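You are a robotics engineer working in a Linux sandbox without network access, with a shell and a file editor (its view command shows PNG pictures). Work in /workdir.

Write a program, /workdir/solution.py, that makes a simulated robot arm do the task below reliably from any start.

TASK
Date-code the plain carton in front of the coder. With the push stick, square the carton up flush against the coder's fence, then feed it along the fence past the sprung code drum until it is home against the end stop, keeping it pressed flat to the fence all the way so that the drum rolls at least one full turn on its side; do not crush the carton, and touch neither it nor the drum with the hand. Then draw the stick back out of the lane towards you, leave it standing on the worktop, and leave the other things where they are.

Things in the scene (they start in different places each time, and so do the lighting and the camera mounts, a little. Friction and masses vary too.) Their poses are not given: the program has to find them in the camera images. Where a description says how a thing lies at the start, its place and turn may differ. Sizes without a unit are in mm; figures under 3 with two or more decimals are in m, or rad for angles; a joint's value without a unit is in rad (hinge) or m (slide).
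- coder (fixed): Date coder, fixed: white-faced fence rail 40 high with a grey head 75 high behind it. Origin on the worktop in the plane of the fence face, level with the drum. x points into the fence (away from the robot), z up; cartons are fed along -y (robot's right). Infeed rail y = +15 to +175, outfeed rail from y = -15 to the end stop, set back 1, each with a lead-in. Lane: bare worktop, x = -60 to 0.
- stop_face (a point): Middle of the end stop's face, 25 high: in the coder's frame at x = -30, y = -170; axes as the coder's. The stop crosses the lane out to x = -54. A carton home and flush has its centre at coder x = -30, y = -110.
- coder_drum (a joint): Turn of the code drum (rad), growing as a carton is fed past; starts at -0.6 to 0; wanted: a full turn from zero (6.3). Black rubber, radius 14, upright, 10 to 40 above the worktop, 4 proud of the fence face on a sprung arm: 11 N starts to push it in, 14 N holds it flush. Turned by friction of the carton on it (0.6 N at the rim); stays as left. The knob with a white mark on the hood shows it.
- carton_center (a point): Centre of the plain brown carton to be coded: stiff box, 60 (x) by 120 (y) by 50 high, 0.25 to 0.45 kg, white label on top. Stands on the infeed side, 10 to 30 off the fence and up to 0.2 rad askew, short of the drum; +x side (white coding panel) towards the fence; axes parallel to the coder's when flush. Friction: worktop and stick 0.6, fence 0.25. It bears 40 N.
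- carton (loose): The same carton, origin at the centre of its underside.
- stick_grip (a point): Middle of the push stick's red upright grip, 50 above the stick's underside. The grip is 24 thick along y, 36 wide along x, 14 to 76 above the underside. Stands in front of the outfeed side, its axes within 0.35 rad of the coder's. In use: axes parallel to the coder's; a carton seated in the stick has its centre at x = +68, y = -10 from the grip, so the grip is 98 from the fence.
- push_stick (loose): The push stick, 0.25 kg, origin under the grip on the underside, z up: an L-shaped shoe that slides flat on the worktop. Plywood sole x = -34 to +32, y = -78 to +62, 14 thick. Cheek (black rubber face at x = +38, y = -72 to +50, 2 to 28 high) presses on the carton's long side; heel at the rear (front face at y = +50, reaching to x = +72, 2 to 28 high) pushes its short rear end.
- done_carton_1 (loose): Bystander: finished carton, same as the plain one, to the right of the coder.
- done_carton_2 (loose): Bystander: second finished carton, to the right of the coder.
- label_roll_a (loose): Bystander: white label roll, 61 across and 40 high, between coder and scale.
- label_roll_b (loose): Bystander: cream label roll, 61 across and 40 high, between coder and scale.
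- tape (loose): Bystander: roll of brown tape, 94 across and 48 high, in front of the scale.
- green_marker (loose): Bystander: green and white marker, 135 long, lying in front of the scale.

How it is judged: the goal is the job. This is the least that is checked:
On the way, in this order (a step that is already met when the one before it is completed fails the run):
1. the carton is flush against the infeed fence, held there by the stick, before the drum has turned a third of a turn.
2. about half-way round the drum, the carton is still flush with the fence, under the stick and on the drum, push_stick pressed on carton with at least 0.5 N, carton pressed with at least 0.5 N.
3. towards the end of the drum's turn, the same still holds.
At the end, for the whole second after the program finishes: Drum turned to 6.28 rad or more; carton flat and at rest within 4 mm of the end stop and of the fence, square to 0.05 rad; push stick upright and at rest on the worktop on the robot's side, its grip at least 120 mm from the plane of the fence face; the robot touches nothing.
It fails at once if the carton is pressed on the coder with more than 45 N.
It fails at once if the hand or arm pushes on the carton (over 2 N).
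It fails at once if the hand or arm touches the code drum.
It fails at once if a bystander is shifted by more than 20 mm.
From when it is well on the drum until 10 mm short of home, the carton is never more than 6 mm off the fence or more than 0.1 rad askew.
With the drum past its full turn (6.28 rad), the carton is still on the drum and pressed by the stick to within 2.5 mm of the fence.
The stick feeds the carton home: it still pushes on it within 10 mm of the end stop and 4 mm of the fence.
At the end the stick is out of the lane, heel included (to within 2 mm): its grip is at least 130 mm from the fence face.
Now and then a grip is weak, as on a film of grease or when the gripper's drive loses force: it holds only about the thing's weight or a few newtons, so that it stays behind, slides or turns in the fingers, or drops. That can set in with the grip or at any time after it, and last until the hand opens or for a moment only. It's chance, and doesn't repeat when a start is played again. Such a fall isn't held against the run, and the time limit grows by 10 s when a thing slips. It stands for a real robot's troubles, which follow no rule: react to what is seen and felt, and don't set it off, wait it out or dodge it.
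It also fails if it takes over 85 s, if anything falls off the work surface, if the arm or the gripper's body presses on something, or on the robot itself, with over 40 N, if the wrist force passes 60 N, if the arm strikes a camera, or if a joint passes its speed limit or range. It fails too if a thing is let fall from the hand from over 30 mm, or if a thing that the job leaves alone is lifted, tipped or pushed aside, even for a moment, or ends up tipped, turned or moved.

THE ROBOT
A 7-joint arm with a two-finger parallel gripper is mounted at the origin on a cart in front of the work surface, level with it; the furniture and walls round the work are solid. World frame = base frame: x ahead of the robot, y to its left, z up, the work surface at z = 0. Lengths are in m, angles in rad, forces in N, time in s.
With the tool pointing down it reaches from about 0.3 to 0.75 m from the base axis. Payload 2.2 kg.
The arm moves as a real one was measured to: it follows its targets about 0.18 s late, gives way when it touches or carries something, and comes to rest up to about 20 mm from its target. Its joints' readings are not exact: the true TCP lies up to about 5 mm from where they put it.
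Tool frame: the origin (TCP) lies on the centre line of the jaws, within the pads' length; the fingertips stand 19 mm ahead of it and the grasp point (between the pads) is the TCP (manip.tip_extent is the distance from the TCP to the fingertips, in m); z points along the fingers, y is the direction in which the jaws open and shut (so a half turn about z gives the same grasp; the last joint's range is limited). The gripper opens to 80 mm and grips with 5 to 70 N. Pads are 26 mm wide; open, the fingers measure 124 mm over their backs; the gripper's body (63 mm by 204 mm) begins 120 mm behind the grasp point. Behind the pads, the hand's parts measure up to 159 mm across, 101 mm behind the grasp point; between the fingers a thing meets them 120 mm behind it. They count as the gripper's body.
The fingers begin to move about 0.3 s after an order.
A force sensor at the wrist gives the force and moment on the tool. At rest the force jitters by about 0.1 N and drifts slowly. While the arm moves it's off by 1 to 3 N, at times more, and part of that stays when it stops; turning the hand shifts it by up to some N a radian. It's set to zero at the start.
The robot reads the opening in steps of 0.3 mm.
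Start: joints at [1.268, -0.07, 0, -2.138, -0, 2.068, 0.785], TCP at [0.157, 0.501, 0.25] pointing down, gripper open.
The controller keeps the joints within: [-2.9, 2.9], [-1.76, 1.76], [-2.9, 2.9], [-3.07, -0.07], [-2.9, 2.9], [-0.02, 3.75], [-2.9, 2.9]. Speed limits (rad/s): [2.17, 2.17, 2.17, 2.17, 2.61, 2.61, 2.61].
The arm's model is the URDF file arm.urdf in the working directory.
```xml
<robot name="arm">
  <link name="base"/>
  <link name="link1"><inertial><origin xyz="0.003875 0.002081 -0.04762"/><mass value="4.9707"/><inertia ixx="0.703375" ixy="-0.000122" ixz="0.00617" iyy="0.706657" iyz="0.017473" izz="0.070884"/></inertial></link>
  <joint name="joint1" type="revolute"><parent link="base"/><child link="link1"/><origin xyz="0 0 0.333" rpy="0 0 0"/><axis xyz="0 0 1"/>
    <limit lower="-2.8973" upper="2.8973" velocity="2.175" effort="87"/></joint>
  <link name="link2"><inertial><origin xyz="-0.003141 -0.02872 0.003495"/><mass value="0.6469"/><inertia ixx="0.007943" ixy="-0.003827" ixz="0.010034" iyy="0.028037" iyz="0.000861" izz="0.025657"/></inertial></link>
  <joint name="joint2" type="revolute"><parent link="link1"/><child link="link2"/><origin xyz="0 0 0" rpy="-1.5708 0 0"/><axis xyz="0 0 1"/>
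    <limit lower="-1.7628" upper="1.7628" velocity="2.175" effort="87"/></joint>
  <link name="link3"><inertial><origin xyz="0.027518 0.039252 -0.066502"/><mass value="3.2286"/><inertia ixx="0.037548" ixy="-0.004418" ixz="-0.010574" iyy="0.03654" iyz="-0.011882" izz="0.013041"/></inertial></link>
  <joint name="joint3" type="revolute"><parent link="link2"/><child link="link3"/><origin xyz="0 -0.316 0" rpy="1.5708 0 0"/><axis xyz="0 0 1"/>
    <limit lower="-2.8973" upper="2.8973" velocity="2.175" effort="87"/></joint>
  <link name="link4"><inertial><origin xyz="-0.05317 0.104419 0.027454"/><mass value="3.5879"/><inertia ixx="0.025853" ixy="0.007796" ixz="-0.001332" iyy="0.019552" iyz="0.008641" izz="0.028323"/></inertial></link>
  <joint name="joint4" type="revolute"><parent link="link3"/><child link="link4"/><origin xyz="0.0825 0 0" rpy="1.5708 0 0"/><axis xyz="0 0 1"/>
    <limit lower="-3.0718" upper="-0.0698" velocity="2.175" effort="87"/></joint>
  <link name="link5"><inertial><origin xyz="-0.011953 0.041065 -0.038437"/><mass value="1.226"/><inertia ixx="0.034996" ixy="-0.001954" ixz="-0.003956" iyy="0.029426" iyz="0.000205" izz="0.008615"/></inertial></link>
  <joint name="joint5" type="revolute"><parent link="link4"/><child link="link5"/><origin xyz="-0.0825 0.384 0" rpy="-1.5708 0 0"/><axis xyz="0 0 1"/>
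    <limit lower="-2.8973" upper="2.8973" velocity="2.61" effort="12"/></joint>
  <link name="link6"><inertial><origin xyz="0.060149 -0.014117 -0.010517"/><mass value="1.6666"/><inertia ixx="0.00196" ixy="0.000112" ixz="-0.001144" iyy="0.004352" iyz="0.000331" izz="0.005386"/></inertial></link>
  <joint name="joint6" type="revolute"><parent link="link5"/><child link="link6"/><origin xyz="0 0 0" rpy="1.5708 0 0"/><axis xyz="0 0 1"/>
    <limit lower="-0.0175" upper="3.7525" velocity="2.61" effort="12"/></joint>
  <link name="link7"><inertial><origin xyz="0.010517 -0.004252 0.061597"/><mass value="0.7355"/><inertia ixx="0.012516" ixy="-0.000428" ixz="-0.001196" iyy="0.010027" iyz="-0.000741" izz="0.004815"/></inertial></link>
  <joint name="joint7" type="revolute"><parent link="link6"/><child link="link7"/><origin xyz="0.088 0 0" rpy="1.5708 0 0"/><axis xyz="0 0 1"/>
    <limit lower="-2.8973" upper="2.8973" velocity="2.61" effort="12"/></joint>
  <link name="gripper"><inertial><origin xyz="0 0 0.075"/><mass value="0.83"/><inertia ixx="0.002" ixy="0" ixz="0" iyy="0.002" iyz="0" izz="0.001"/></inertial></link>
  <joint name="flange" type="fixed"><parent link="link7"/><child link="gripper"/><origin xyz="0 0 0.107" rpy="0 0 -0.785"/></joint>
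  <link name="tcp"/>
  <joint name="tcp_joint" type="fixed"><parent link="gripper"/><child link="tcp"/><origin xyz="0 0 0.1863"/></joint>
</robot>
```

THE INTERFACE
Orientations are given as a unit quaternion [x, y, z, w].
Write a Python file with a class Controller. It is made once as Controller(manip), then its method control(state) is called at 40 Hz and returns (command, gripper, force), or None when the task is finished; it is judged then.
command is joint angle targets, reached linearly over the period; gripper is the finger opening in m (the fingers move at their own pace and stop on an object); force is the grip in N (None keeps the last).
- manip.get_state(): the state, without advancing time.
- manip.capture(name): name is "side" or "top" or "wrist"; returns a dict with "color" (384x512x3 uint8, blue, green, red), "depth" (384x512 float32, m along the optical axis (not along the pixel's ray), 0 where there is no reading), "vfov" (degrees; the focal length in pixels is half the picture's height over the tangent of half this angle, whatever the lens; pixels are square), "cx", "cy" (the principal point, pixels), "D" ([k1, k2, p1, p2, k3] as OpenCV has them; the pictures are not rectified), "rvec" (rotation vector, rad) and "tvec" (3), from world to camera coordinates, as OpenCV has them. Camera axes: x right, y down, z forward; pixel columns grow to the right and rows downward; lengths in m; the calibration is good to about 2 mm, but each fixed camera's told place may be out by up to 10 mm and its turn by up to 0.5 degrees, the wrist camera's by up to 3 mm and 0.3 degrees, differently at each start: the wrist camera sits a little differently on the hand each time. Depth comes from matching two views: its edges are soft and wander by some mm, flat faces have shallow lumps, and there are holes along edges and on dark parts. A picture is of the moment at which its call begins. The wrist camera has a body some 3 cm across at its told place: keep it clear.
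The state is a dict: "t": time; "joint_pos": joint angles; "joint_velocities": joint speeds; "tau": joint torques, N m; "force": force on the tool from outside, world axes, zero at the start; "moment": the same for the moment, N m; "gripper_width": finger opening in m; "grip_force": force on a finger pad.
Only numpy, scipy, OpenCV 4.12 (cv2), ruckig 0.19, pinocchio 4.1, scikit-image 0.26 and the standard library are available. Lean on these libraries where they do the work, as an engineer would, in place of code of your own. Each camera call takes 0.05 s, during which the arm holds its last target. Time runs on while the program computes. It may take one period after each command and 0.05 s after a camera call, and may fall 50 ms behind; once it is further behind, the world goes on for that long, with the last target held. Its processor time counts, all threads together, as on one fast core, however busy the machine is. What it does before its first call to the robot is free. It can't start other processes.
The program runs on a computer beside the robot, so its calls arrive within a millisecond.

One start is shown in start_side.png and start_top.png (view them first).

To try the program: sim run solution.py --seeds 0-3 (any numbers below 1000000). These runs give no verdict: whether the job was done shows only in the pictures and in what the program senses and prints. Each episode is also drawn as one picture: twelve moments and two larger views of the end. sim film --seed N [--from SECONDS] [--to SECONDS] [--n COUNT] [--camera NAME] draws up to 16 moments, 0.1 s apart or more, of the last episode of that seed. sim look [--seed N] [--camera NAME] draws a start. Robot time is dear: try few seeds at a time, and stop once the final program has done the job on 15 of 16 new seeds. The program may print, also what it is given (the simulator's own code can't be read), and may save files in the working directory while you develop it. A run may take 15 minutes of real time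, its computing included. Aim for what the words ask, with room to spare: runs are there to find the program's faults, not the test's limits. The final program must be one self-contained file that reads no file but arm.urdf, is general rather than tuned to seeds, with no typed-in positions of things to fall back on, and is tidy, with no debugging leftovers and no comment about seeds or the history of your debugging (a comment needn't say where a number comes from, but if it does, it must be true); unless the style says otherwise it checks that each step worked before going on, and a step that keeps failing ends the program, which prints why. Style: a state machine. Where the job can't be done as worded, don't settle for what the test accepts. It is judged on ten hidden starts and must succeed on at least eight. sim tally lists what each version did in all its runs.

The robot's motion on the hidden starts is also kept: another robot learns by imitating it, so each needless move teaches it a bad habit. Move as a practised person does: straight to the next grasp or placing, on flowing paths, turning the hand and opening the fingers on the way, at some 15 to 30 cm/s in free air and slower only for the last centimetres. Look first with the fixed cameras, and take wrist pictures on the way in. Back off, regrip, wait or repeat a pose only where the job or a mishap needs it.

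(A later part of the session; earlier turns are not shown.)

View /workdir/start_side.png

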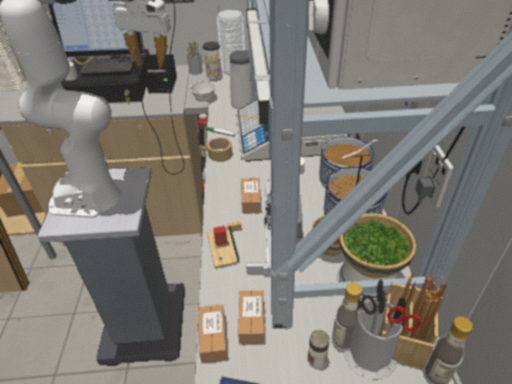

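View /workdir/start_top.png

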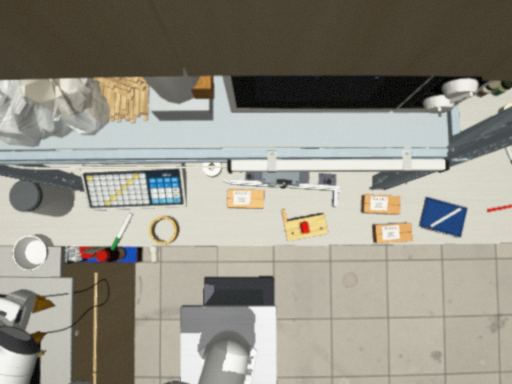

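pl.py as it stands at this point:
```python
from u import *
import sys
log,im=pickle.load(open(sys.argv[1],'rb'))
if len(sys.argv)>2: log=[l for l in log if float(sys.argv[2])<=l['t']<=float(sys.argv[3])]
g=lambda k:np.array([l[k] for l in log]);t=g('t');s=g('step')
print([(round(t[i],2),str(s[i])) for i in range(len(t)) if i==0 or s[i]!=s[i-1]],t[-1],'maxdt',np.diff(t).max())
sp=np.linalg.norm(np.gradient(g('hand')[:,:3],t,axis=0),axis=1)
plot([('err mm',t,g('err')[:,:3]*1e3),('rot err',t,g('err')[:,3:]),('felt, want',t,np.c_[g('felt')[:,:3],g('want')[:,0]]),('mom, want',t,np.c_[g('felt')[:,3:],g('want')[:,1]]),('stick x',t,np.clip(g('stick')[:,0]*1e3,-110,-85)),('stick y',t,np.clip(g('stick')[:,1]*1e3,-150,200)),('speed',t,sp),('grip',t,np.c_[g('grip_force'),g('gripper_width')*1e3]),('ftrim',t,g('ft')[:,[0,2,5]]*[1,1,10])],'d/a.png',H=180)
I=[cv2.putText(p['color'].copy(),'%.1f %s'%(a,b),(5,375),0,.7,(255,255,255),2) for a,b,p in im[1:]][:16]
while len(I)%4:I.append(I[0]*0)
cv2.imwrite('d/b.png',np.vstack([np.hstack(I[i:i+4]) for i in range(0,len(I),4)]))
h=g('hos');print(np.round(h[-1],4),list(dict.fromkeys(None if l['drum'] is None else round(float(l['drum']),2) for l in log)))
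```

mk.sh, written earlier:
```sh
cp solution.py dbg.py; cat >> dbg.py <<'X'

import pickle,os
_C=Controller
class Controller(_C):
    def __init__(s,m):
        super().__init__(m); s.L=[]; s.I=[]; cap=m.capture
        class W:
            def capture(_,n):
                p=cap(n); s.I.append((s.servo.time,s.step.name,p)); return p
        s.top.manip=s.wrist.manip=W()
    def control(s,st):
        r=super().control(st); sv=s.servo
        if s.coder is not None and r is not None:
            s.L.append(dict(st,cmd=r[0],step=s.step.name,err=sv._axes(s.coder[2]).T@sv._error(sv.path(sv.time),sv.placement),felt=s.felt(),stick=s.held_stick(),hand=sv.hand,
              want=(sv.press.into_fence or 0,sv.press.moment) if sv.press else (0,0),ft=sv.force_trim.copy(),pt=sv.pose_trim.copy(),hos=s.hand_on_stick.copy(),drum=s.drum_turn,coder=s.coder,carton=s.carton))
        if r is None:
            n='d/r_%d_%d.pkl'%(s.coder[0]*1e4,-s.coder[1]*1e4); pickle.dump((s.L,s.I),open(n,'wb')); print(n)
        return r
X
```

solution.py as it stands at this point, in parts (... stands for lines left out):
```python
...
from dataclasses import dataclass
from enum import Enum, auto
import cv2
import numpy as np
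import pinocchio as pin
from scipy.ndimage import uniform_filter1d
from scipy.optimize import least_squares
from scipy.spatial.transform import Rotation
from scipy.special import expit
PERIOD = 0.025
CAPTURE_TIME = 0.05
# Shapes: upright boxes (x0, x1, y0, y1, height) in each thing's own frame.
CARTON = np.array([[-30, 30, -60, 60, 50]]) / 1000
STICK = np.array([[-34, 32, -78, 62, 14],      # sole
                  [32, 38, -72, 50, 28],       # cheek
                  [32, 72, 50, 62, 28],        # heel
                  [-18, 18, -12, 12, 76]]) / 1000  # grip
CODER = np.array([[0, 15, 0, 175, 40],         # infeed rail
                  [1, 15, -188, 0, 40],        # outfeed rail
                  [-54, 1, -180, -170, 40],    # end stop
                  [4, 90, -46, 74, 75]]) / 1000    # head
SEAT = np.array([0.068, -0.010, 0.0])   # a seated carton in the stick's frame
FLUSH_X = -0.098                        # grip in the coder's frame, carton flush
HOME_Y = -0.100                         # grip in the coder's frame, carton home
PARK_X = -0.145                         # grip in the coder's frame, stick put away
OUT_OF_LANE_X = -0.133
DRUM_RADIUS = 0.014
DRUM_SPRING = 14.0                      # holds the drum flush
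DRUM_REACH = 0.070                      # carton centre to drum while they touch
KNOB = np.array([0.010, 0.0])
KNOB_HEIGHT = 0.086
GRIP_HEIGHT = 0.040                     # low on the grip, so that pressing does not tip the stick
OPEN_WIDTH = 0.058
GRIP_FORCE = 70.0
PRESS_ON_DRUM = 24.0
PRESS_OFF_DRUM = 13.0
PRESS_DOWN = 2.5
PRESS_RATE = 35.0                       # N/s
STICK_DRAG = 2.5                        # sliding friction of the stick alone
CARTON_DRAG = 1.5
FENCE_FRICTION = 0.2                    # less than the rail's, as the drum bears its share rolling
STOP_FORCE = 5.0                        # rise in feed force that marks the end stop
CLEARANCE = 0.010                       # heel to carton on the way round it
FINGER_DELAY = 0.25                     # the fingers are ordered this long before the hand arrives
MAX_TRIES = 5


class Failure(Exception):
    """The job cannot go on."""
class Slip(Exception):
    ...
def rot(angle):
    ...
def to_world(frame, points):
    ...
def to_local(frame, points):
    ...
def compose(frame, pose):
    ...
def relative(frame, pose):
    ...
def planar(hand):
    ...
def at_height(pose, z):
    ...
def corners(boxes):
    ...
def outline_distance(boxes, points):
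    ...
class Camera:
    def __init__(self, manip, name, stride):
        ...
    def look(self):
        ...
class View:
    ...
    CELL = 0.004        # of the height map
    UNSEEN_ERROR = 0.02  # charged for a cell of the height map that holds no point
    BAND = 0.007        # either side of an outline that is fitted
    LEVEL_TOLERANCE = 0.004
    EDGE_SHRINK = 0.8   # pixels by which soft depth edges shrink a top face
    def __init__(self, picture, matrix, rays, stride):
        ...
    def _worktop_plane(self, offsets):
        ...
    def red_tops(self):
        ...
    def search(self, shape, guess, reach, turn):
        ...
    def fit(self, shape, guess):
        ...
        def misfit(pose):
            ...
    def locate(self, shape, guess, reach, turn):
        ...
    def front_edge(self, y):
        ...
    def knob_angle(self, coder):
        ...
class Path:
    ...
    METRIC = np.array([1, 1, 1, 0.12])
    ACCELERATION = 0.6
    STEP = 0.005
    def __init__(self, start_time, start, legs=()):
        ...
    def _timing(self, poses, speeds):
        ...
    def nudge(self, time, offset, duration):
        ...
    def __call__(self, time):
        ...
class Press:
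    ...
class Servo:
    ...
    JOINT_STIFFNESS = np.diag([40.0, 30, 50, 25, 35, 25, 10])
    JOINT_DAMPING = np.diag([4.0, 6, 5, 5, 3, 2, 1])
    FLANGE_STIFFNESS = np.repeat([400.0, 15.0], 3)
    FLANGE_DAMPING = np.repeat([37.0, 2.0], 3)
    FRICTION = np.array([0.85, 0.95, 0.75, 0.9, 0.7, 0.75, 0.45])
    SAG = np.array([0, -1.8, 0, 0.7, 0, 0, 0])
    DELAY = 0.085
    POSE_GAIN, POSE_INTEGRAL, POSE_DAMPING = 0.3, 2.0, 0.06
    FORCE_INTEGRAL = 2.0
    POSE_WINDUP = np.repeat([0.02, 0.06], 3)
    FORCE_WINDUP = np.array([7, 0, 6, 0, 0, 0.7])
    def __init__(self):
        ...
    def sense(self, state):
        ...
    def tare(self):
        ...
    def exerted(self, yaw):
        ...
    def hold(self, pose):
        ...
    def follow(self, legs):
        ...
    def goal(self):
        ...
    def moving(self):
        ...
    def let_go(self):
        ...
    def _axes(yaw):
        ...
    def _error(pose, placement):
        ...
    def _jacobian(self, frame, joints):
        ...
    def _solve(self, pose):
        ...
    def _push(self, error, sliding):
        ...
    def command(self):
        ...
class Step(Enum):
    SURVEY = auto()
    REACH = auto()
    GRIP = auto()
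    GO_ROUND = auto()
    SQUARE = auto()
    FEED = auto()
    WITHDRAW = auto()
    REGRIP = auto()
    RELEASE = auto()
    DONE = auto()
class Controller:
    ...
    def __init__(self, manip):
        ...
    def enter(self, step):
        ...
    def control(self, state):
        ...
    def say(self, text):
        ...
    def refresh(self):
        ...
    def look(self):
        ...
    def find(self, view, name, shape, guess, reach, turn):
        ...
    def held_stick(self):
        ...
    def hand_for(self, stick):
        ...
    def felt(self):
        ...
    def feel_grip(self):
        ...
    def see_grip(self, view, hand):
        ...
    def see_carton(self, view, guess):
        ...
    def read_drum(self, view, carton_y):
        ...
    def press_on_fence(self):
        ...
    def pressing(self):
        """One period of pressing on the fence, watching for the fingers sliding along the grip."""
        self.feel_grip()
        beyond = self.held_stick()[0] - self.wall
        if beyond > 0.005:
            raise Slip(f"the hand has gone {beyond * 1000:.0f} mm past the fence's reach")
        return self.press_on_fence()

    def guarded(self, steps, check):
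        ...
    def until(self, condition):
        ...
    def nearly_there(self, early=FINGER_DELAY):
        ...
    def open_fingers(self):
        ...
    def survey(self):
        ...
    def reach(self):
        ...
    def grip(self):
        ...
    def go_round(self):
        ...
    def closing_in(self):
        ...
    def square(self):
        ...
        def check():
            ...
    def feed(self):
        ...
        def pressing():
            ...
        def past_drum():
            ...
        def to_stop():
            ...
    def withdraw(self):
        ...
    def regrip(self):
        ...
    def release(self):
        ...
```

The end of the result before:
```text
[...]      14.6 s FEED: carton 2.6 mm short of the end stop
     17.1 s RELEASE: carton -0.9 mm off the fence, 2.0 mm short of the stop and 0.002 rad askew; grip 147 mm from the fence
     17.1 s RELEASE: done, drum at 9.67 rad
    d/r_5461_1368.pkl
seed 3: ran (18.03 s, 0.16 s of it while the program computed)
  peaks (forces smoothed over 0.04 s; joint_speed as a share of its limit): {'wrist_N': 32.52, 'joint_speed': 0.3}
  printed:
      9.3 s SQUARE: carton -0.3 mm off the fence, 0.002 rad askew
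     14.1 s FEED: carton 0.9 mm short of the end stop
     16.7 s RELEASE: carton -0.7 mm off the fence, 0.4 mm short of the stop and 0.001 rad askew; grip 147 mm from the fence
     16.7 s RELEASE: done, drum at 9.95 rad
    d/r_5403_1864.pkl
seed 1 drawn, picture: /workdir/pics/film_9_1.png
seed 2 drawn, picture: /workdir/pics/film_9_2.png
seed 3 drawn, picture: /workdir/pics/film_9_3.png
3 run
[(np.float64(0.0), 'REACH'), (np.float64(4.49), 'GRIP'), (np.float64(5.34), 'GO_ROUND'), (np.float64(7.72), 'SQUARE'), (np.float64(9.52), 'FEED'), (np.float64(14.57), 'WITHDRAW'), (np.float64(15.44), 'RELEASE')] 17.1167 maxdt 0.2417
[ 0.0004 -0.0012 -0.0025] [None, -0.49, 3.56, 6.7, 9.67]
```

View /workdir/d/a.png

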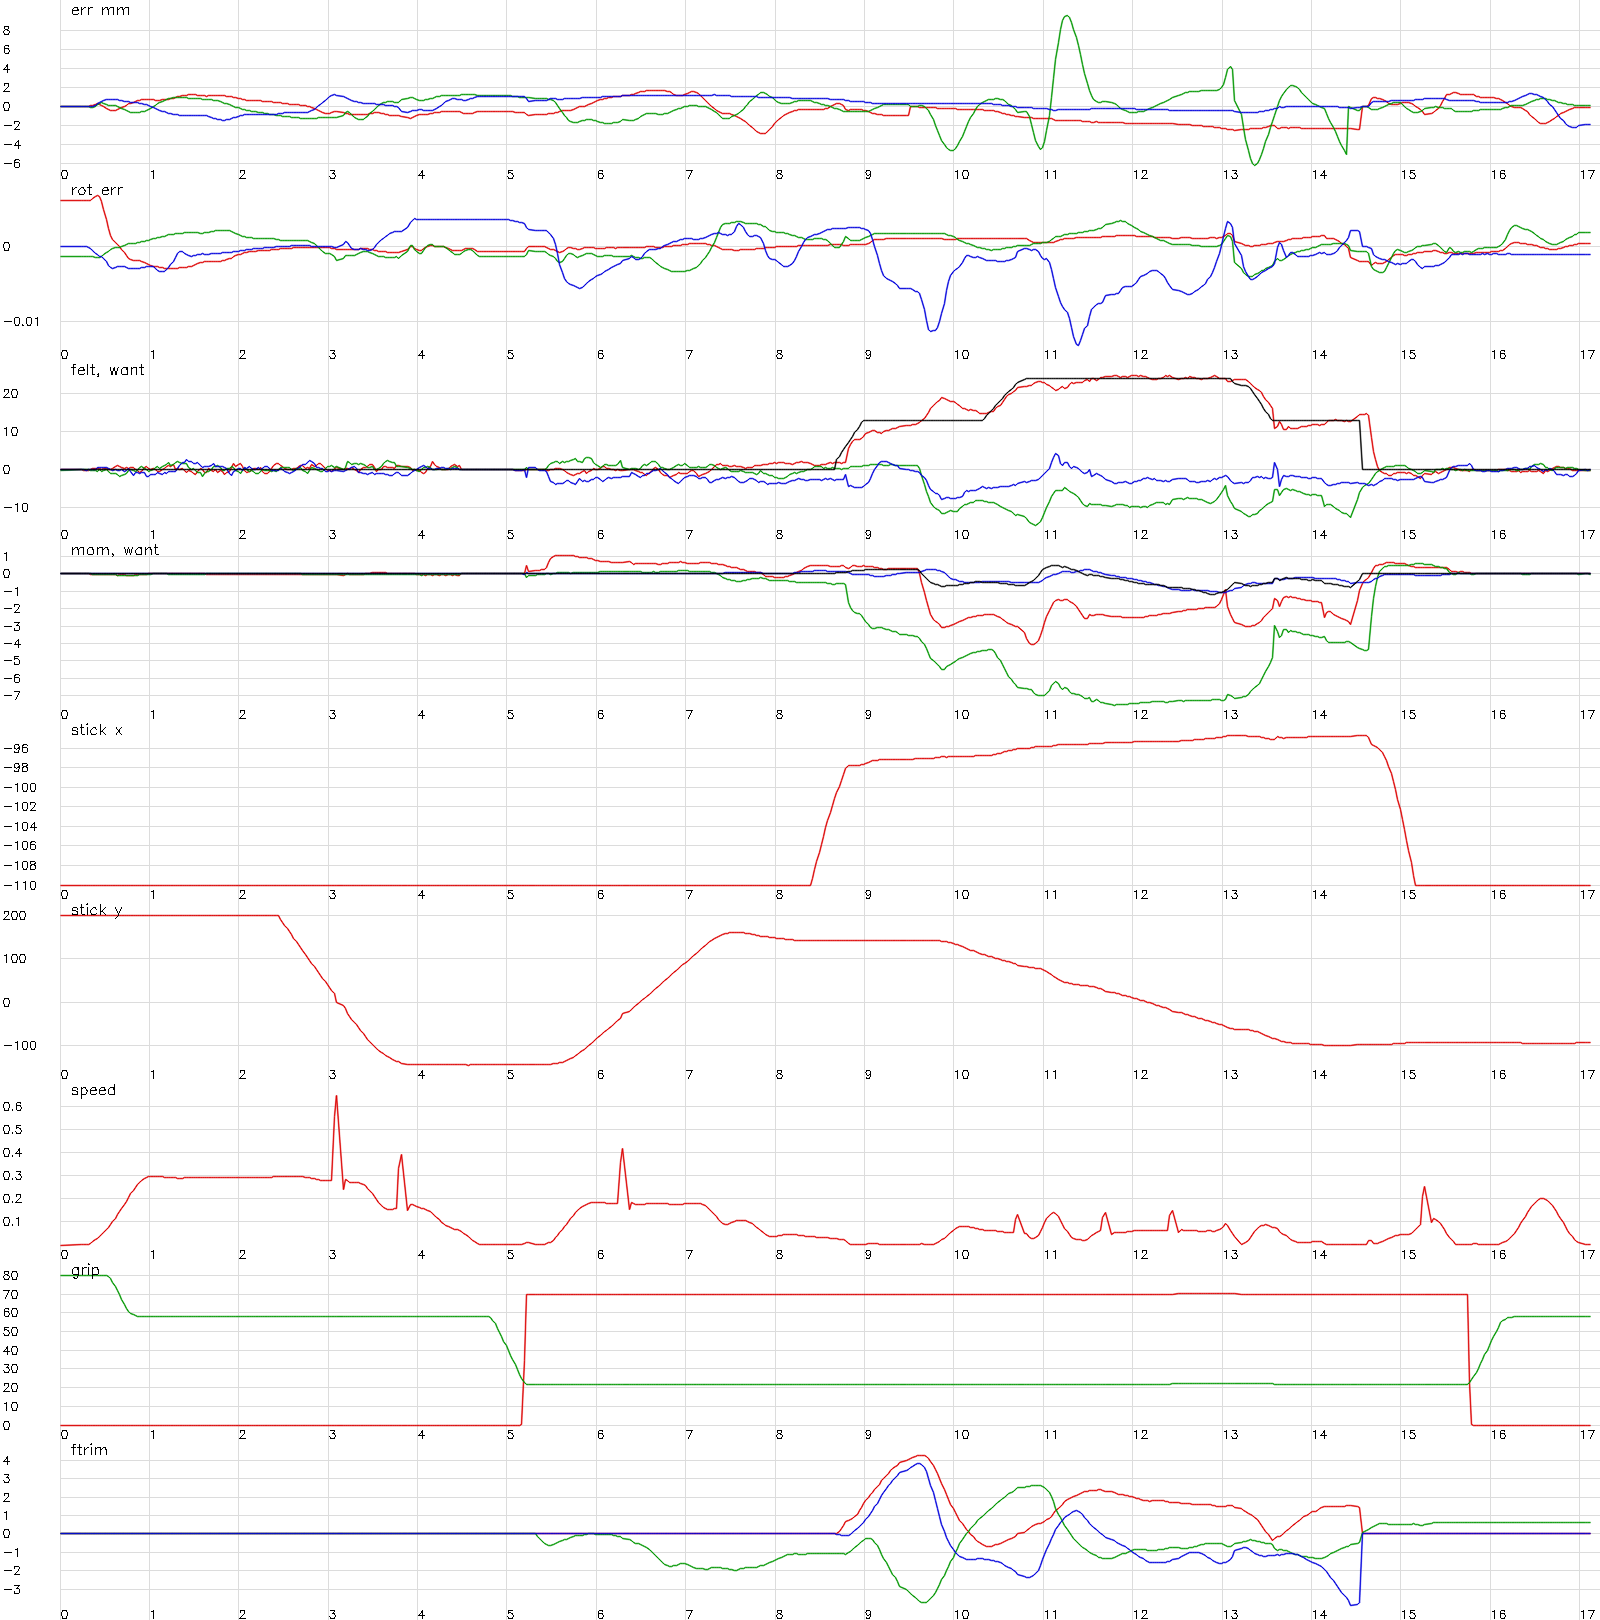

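```bash
cd /workdir; python3 - <<'E'
s=open('solution.py').read()
def rep(a,b):
    global s
    assert s.count(a)==1,(s.count(a),a)
    s=s.replace(a,b)
rep("[1, 15, -188, 0, 40]","[1, 15, -190, 0, 40]")
rep("[-54, 1, -180, -170, 40]","[-54, 1, -182, -170, 40]")
rep("[4, 90, -46, 74, 75]","[4, 90, -47, 73, 75]")
rep("""        if beyond > 0.005:
            raise Slip(f"the hand has gone {beyond * 1000:.0f} mm past the fence's reach")
""","""        if beyond > 0.004:
            raise Slip(f"the hand has gone {beyond * 1000:.0f} mm further than the fence allows")
        self.wall += np.clip(beyond, 0, WALL_DRIFT * self.servo.dt)
""")
rep("CLEARANCE = 0.010","WALL_DRIFT = 0.002                      # m/s: slower than this is give in the arm, not a slip\nCLEARANCE = 0.010")
open('solution.py','w').write(s)
E
cat > tc.py <<'E'
import pickle,sys,numpy as np
from solution import *
np.set_printoptions(precision=1,suppress=True,linewidth=190)
class Fake:
    def capture(s,n): return s.pic
f=Fake();wr=Camera(f,'wrist',2)
for fn in sys.argv[1:]:
    log,im=pickle.load(open(fn,'rb'));f.pic=im[1][2];C=wr.look().fit(CODER,log[-1]['coder']);f.pic=im[-1][2];v=wr.look();k=v.fit(CARTON,log[-1]['carton'])
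    print(relative(C,k)*1e3,relative(v.fit(CODER,C),k)*1e3)
E
python3 tc.py d/r_*
cat > mkw.sh <<'E'
sh mk.sh; cp dbg.py weak.py; cat >> weak.py <<X
_D=Controller
class Controller(_D):
    plan=$1
    weak=False
    def control(s,st):
        if s.weak: st=dict(st,grip_force=70. if st['grip_force']>1 else 0.)
        r=super().control(st)
        if r is None: return r
        if s.plan and not s.weak and s.step.name==s.plan[0][0] and s.held_stick()[1]<s.plan[0][1]:
            s.plan=s.plan[1:]; s.weak=True; s.say('harness: weak')
        if s.weak and st['gripper_width']>.04: s.weak=False
        return r[0],r[1],5. if s.weak else r[2]
X
E
sh mkw.sh "[('GO_ROUND',1),('FEED',.02),('WITHDRAW',1)]"; sim run weak.py --seeds 1;  python3 pl.py $(ls -t d/r_*|head -1); python3 tb.py $(ls -t d/r_*|head -1)
```

View /workdir/d/a.png

View /workdir/d/b.png

```text
[ -28.8 -109.3    3.3] [ -29.1 -109.9    2.7]
[ -28.7 -110.3    2.4] [ -29.3 -110.4   -0.4]
[ -29.2 -110.     1.4] [ -29.3 -110.2   -0.3]
[ -28.4 -109.3    4.1] [ -29.1 -109.9    2.2]
seed 1: ran (27.92 s, 0.23 s of it while the program computed)
  peaks (forces smoothed over 0.04 s; joint_speed as a share of its limit): {'wrist_N': 31.91, 'joint_speed': 0.31}
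  printed:
      5.5 s GO_ROUND: harness: weak
      9.2 s SQUARE: slip: the hand has gone 4 mm further than the fence allows
     11.1 s SQUARE: slip: the grip has fallen to 24 N
     13.9 s SQUARE: carton -0.3 mm off the fence, 0.000 rad askew
     15.9 s FEED: harness: weak
     16.0 s FEED: slip: the hand has gone 5 mm further than the fence allows
     18.0 s SQUARE: slip: the grip has fallen to 26 N
     21.1 s SQUARE: carton 0.2 mm off the fence, -0.004 rad askew
     24.0 s FEED: carton 0.3 mm short of the end stop
     24.0 s WITHDRAW: harness: weak
     26.5 s RELEASE: carton -1.0 mm off the fence, 0.0 mm short of the stop and 0.004 rad askew; grip 147 mm from the fence
     26.5 s RELEASE: done, drum at 9.54 rad
    d/r_5327_1746.pkl
seed 1 drawn, picture: /workdir/pics/film_10_1.png
1 run
[(np.float64(0.0), 'REACH'), (np.float64(4.69), 'GRIP'), (np.float64(5.54), 'GO_ROUND'), (np.float64(7.77), 'SQUARE'), (np.float64(9.24), 'REGRIP'), (np.float64(10.22), 'GRIP'), (np.float64(11.07), 'SQUARE'), (np.float64(11.14), 'REGRIP'), (np.float64(12.07), 'GRIP'), (np.float64(12.92), 'SQUARE'), (np.float64(13.92), 'FEED'), (np.float64(15.99), 'REGRIP'), (np.float64(17.09), 'GRIP'), (np.float64(17.94), 'SQUARE'), (np.float64(18.04), 'REGRIP'), (np.float64(18.94), 'GRIP'), (np.float64(19.79), 'SQUARE'), (np.float64(21.12), 'FEED'), (np.float64(23.97), 'WITHDRAW'), (np.float64(24.87), 'RELEASE')] 26.5167 maxdt 0.2167
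[ 0.0002 -0.0032  0.0065] [None, -0.44, 3.46, 6.43, 9.54]
d/r_5327_1746.pkl
  3.3 REACH    coder [0.  0.  0.1] stick [-134.7 -131.8  -68.2] carton [-54.1 126.  -43.5] c in s [ 62.8 262.7  24.7] floor 0.5 -0.46099682301004996
  4.0 REACH    coder [ 0.5 -0.4  0.3] stick [-133.5 -132.9  -66.8] carton [-53.3 124.6 -43.8] c in s [ 62.8 262.3  23. ] floor 0.6 -0.4414873659385657
  5.4 GRIP     coder [1.  1.7 6.8] stick [-132.3 -130.7  -69.2] carton None c in s None floor 0.8 None
  6.3 GO_ROUND coder [ 2.6  1.9 -8.4] stick [-147.5  -55.5  156.6] carton [-54.1 125.  -30.3] c in s [ 120.4  163.7 -186.9] floor 0.3 None
  9.8 REGRIP   coder [0.7 3.1 3.2] stick [-98.6 131.8   5. ] carton [-29.5 121.6   0.6] c in s [ 69.  -10.5  -4.4] floor 0.6 None
 11.0 GRIP     coder [0.5 2.9 3.8] stick [-98.5 133.7  12.8] carton [-29.4 121.7   0.3] c in s [ 69.  -12.9 -12.5] floor 0.6 None
 11.7 REGRIP   coder [0.5 2.8 2.8] stick [-99.7 133.8  11.2] carton [-29.4 121.6   2.4] c in s [ 70.2 -13.   -8.8] floor 0.5 None
 12.8 GRIP     coder [0.6 2.8 4.6] stick [-99.6 136.5  13.6] carton [-29.4 121.4   4.2] c in s [ 70.  -16.   -9.4] floor 0.6 None
 13.8 SQUARE   coder [1.  2.7 3. ] stick [-96.7 128.7  10.5] carton [-29.  119.2   1.4] c in s [ 67.6 -10.2  -9.1] floor 1.0 None
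 14.9 FEED     coder [1.1 2.7 1.7] stick [-95.9  88.7  11. ] carton [-28.6  78.9   5.1] c in s [ 67.2 -10.6  -5.9] floor 1.4 -0.44316567872514645
 15.8 FEED     coder [1.6 0.3 3.5] stick [-95.8  28.1  10. ] carton [-28.5  18.3  -1.9] c in s [ 67.1 -10.4 -11.9] floor 1.5 -2.823172348514794
 16.6 REGRIP   coder [1.  0.4 3.6] stick [-104.2   10.2   40.5] carton None c in s None floor 0.7 -1.4678684461236073
 17.8 GRIP     coder [0.8 0.2 3.9] stick [-104.7   15.6   36.4] carton [-34.7  -2.2  23.5] c in s [ 69.3 -20.4 -12.9] floor 0.6 None
 18.6 REGRIP   coder [0.7 0.6 3.5] stick [-105.3   15.1   36.4] carton [-34.6  -2.3  23.2] c in s [ 69.9 -20.  -13.1] floor 0.6 None
 19.7 GRIP     coder [0.8 0.3 3.3] stick [-105.    18.6   30.9] carton [-34.6  -2.1  22.4] c in s [ 69.7 -22.8  -8.5] floor 0.6 None
 21.0 SQUARE   coder [1.5 0.4 4.7] stick [-96.7   8.2  10.7] carton [-28.7  -2.1   0.3] c in s [ 67.9 -11.  -10.4] floor 1.5 -1.4851447287040564
 21.8 FEED     coder [1.7 1.  3.1] stick [-96.3 -16.4  19.9] carton [-28.5 -26.2  16.8] c in s [ 67.5 -11.2  -3.1] floor 1.7 0.15053071760766992
 22.5 FEED     coder [ 1.5 -0.9  1.4] stick [-95.5 -62.   11.6] carton [-27.9 -71.8  13.2] c in s [ 67.5 -10.6   1.6] floor 1.7 -3.0259801100780694
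 23.8 FEED     coder [ 1.2 -0.8  0.7] stick [-95.6 -99.3   4.9] carton [ -27.9 -109.4   -0.7] c in s [ 67.6 -10.4  -5.6] floor 1.4 None
 24.7 WITHDRAW coder [0.2 1.1 5.9] stick [-120.5  -93.2    0.5] carton [ -28.1 -109.4    2.2] c in s [ 92.4 -16.2   1.8] floor 0.6 None
 26.4 RELEASE  coder [0.  0.2 0.9] stick [-147.   -93.2   -2.3] carton [ -28.9 -110.     4.4] c in s [118.1 -16.4   6.8] floor 0.5 None
```

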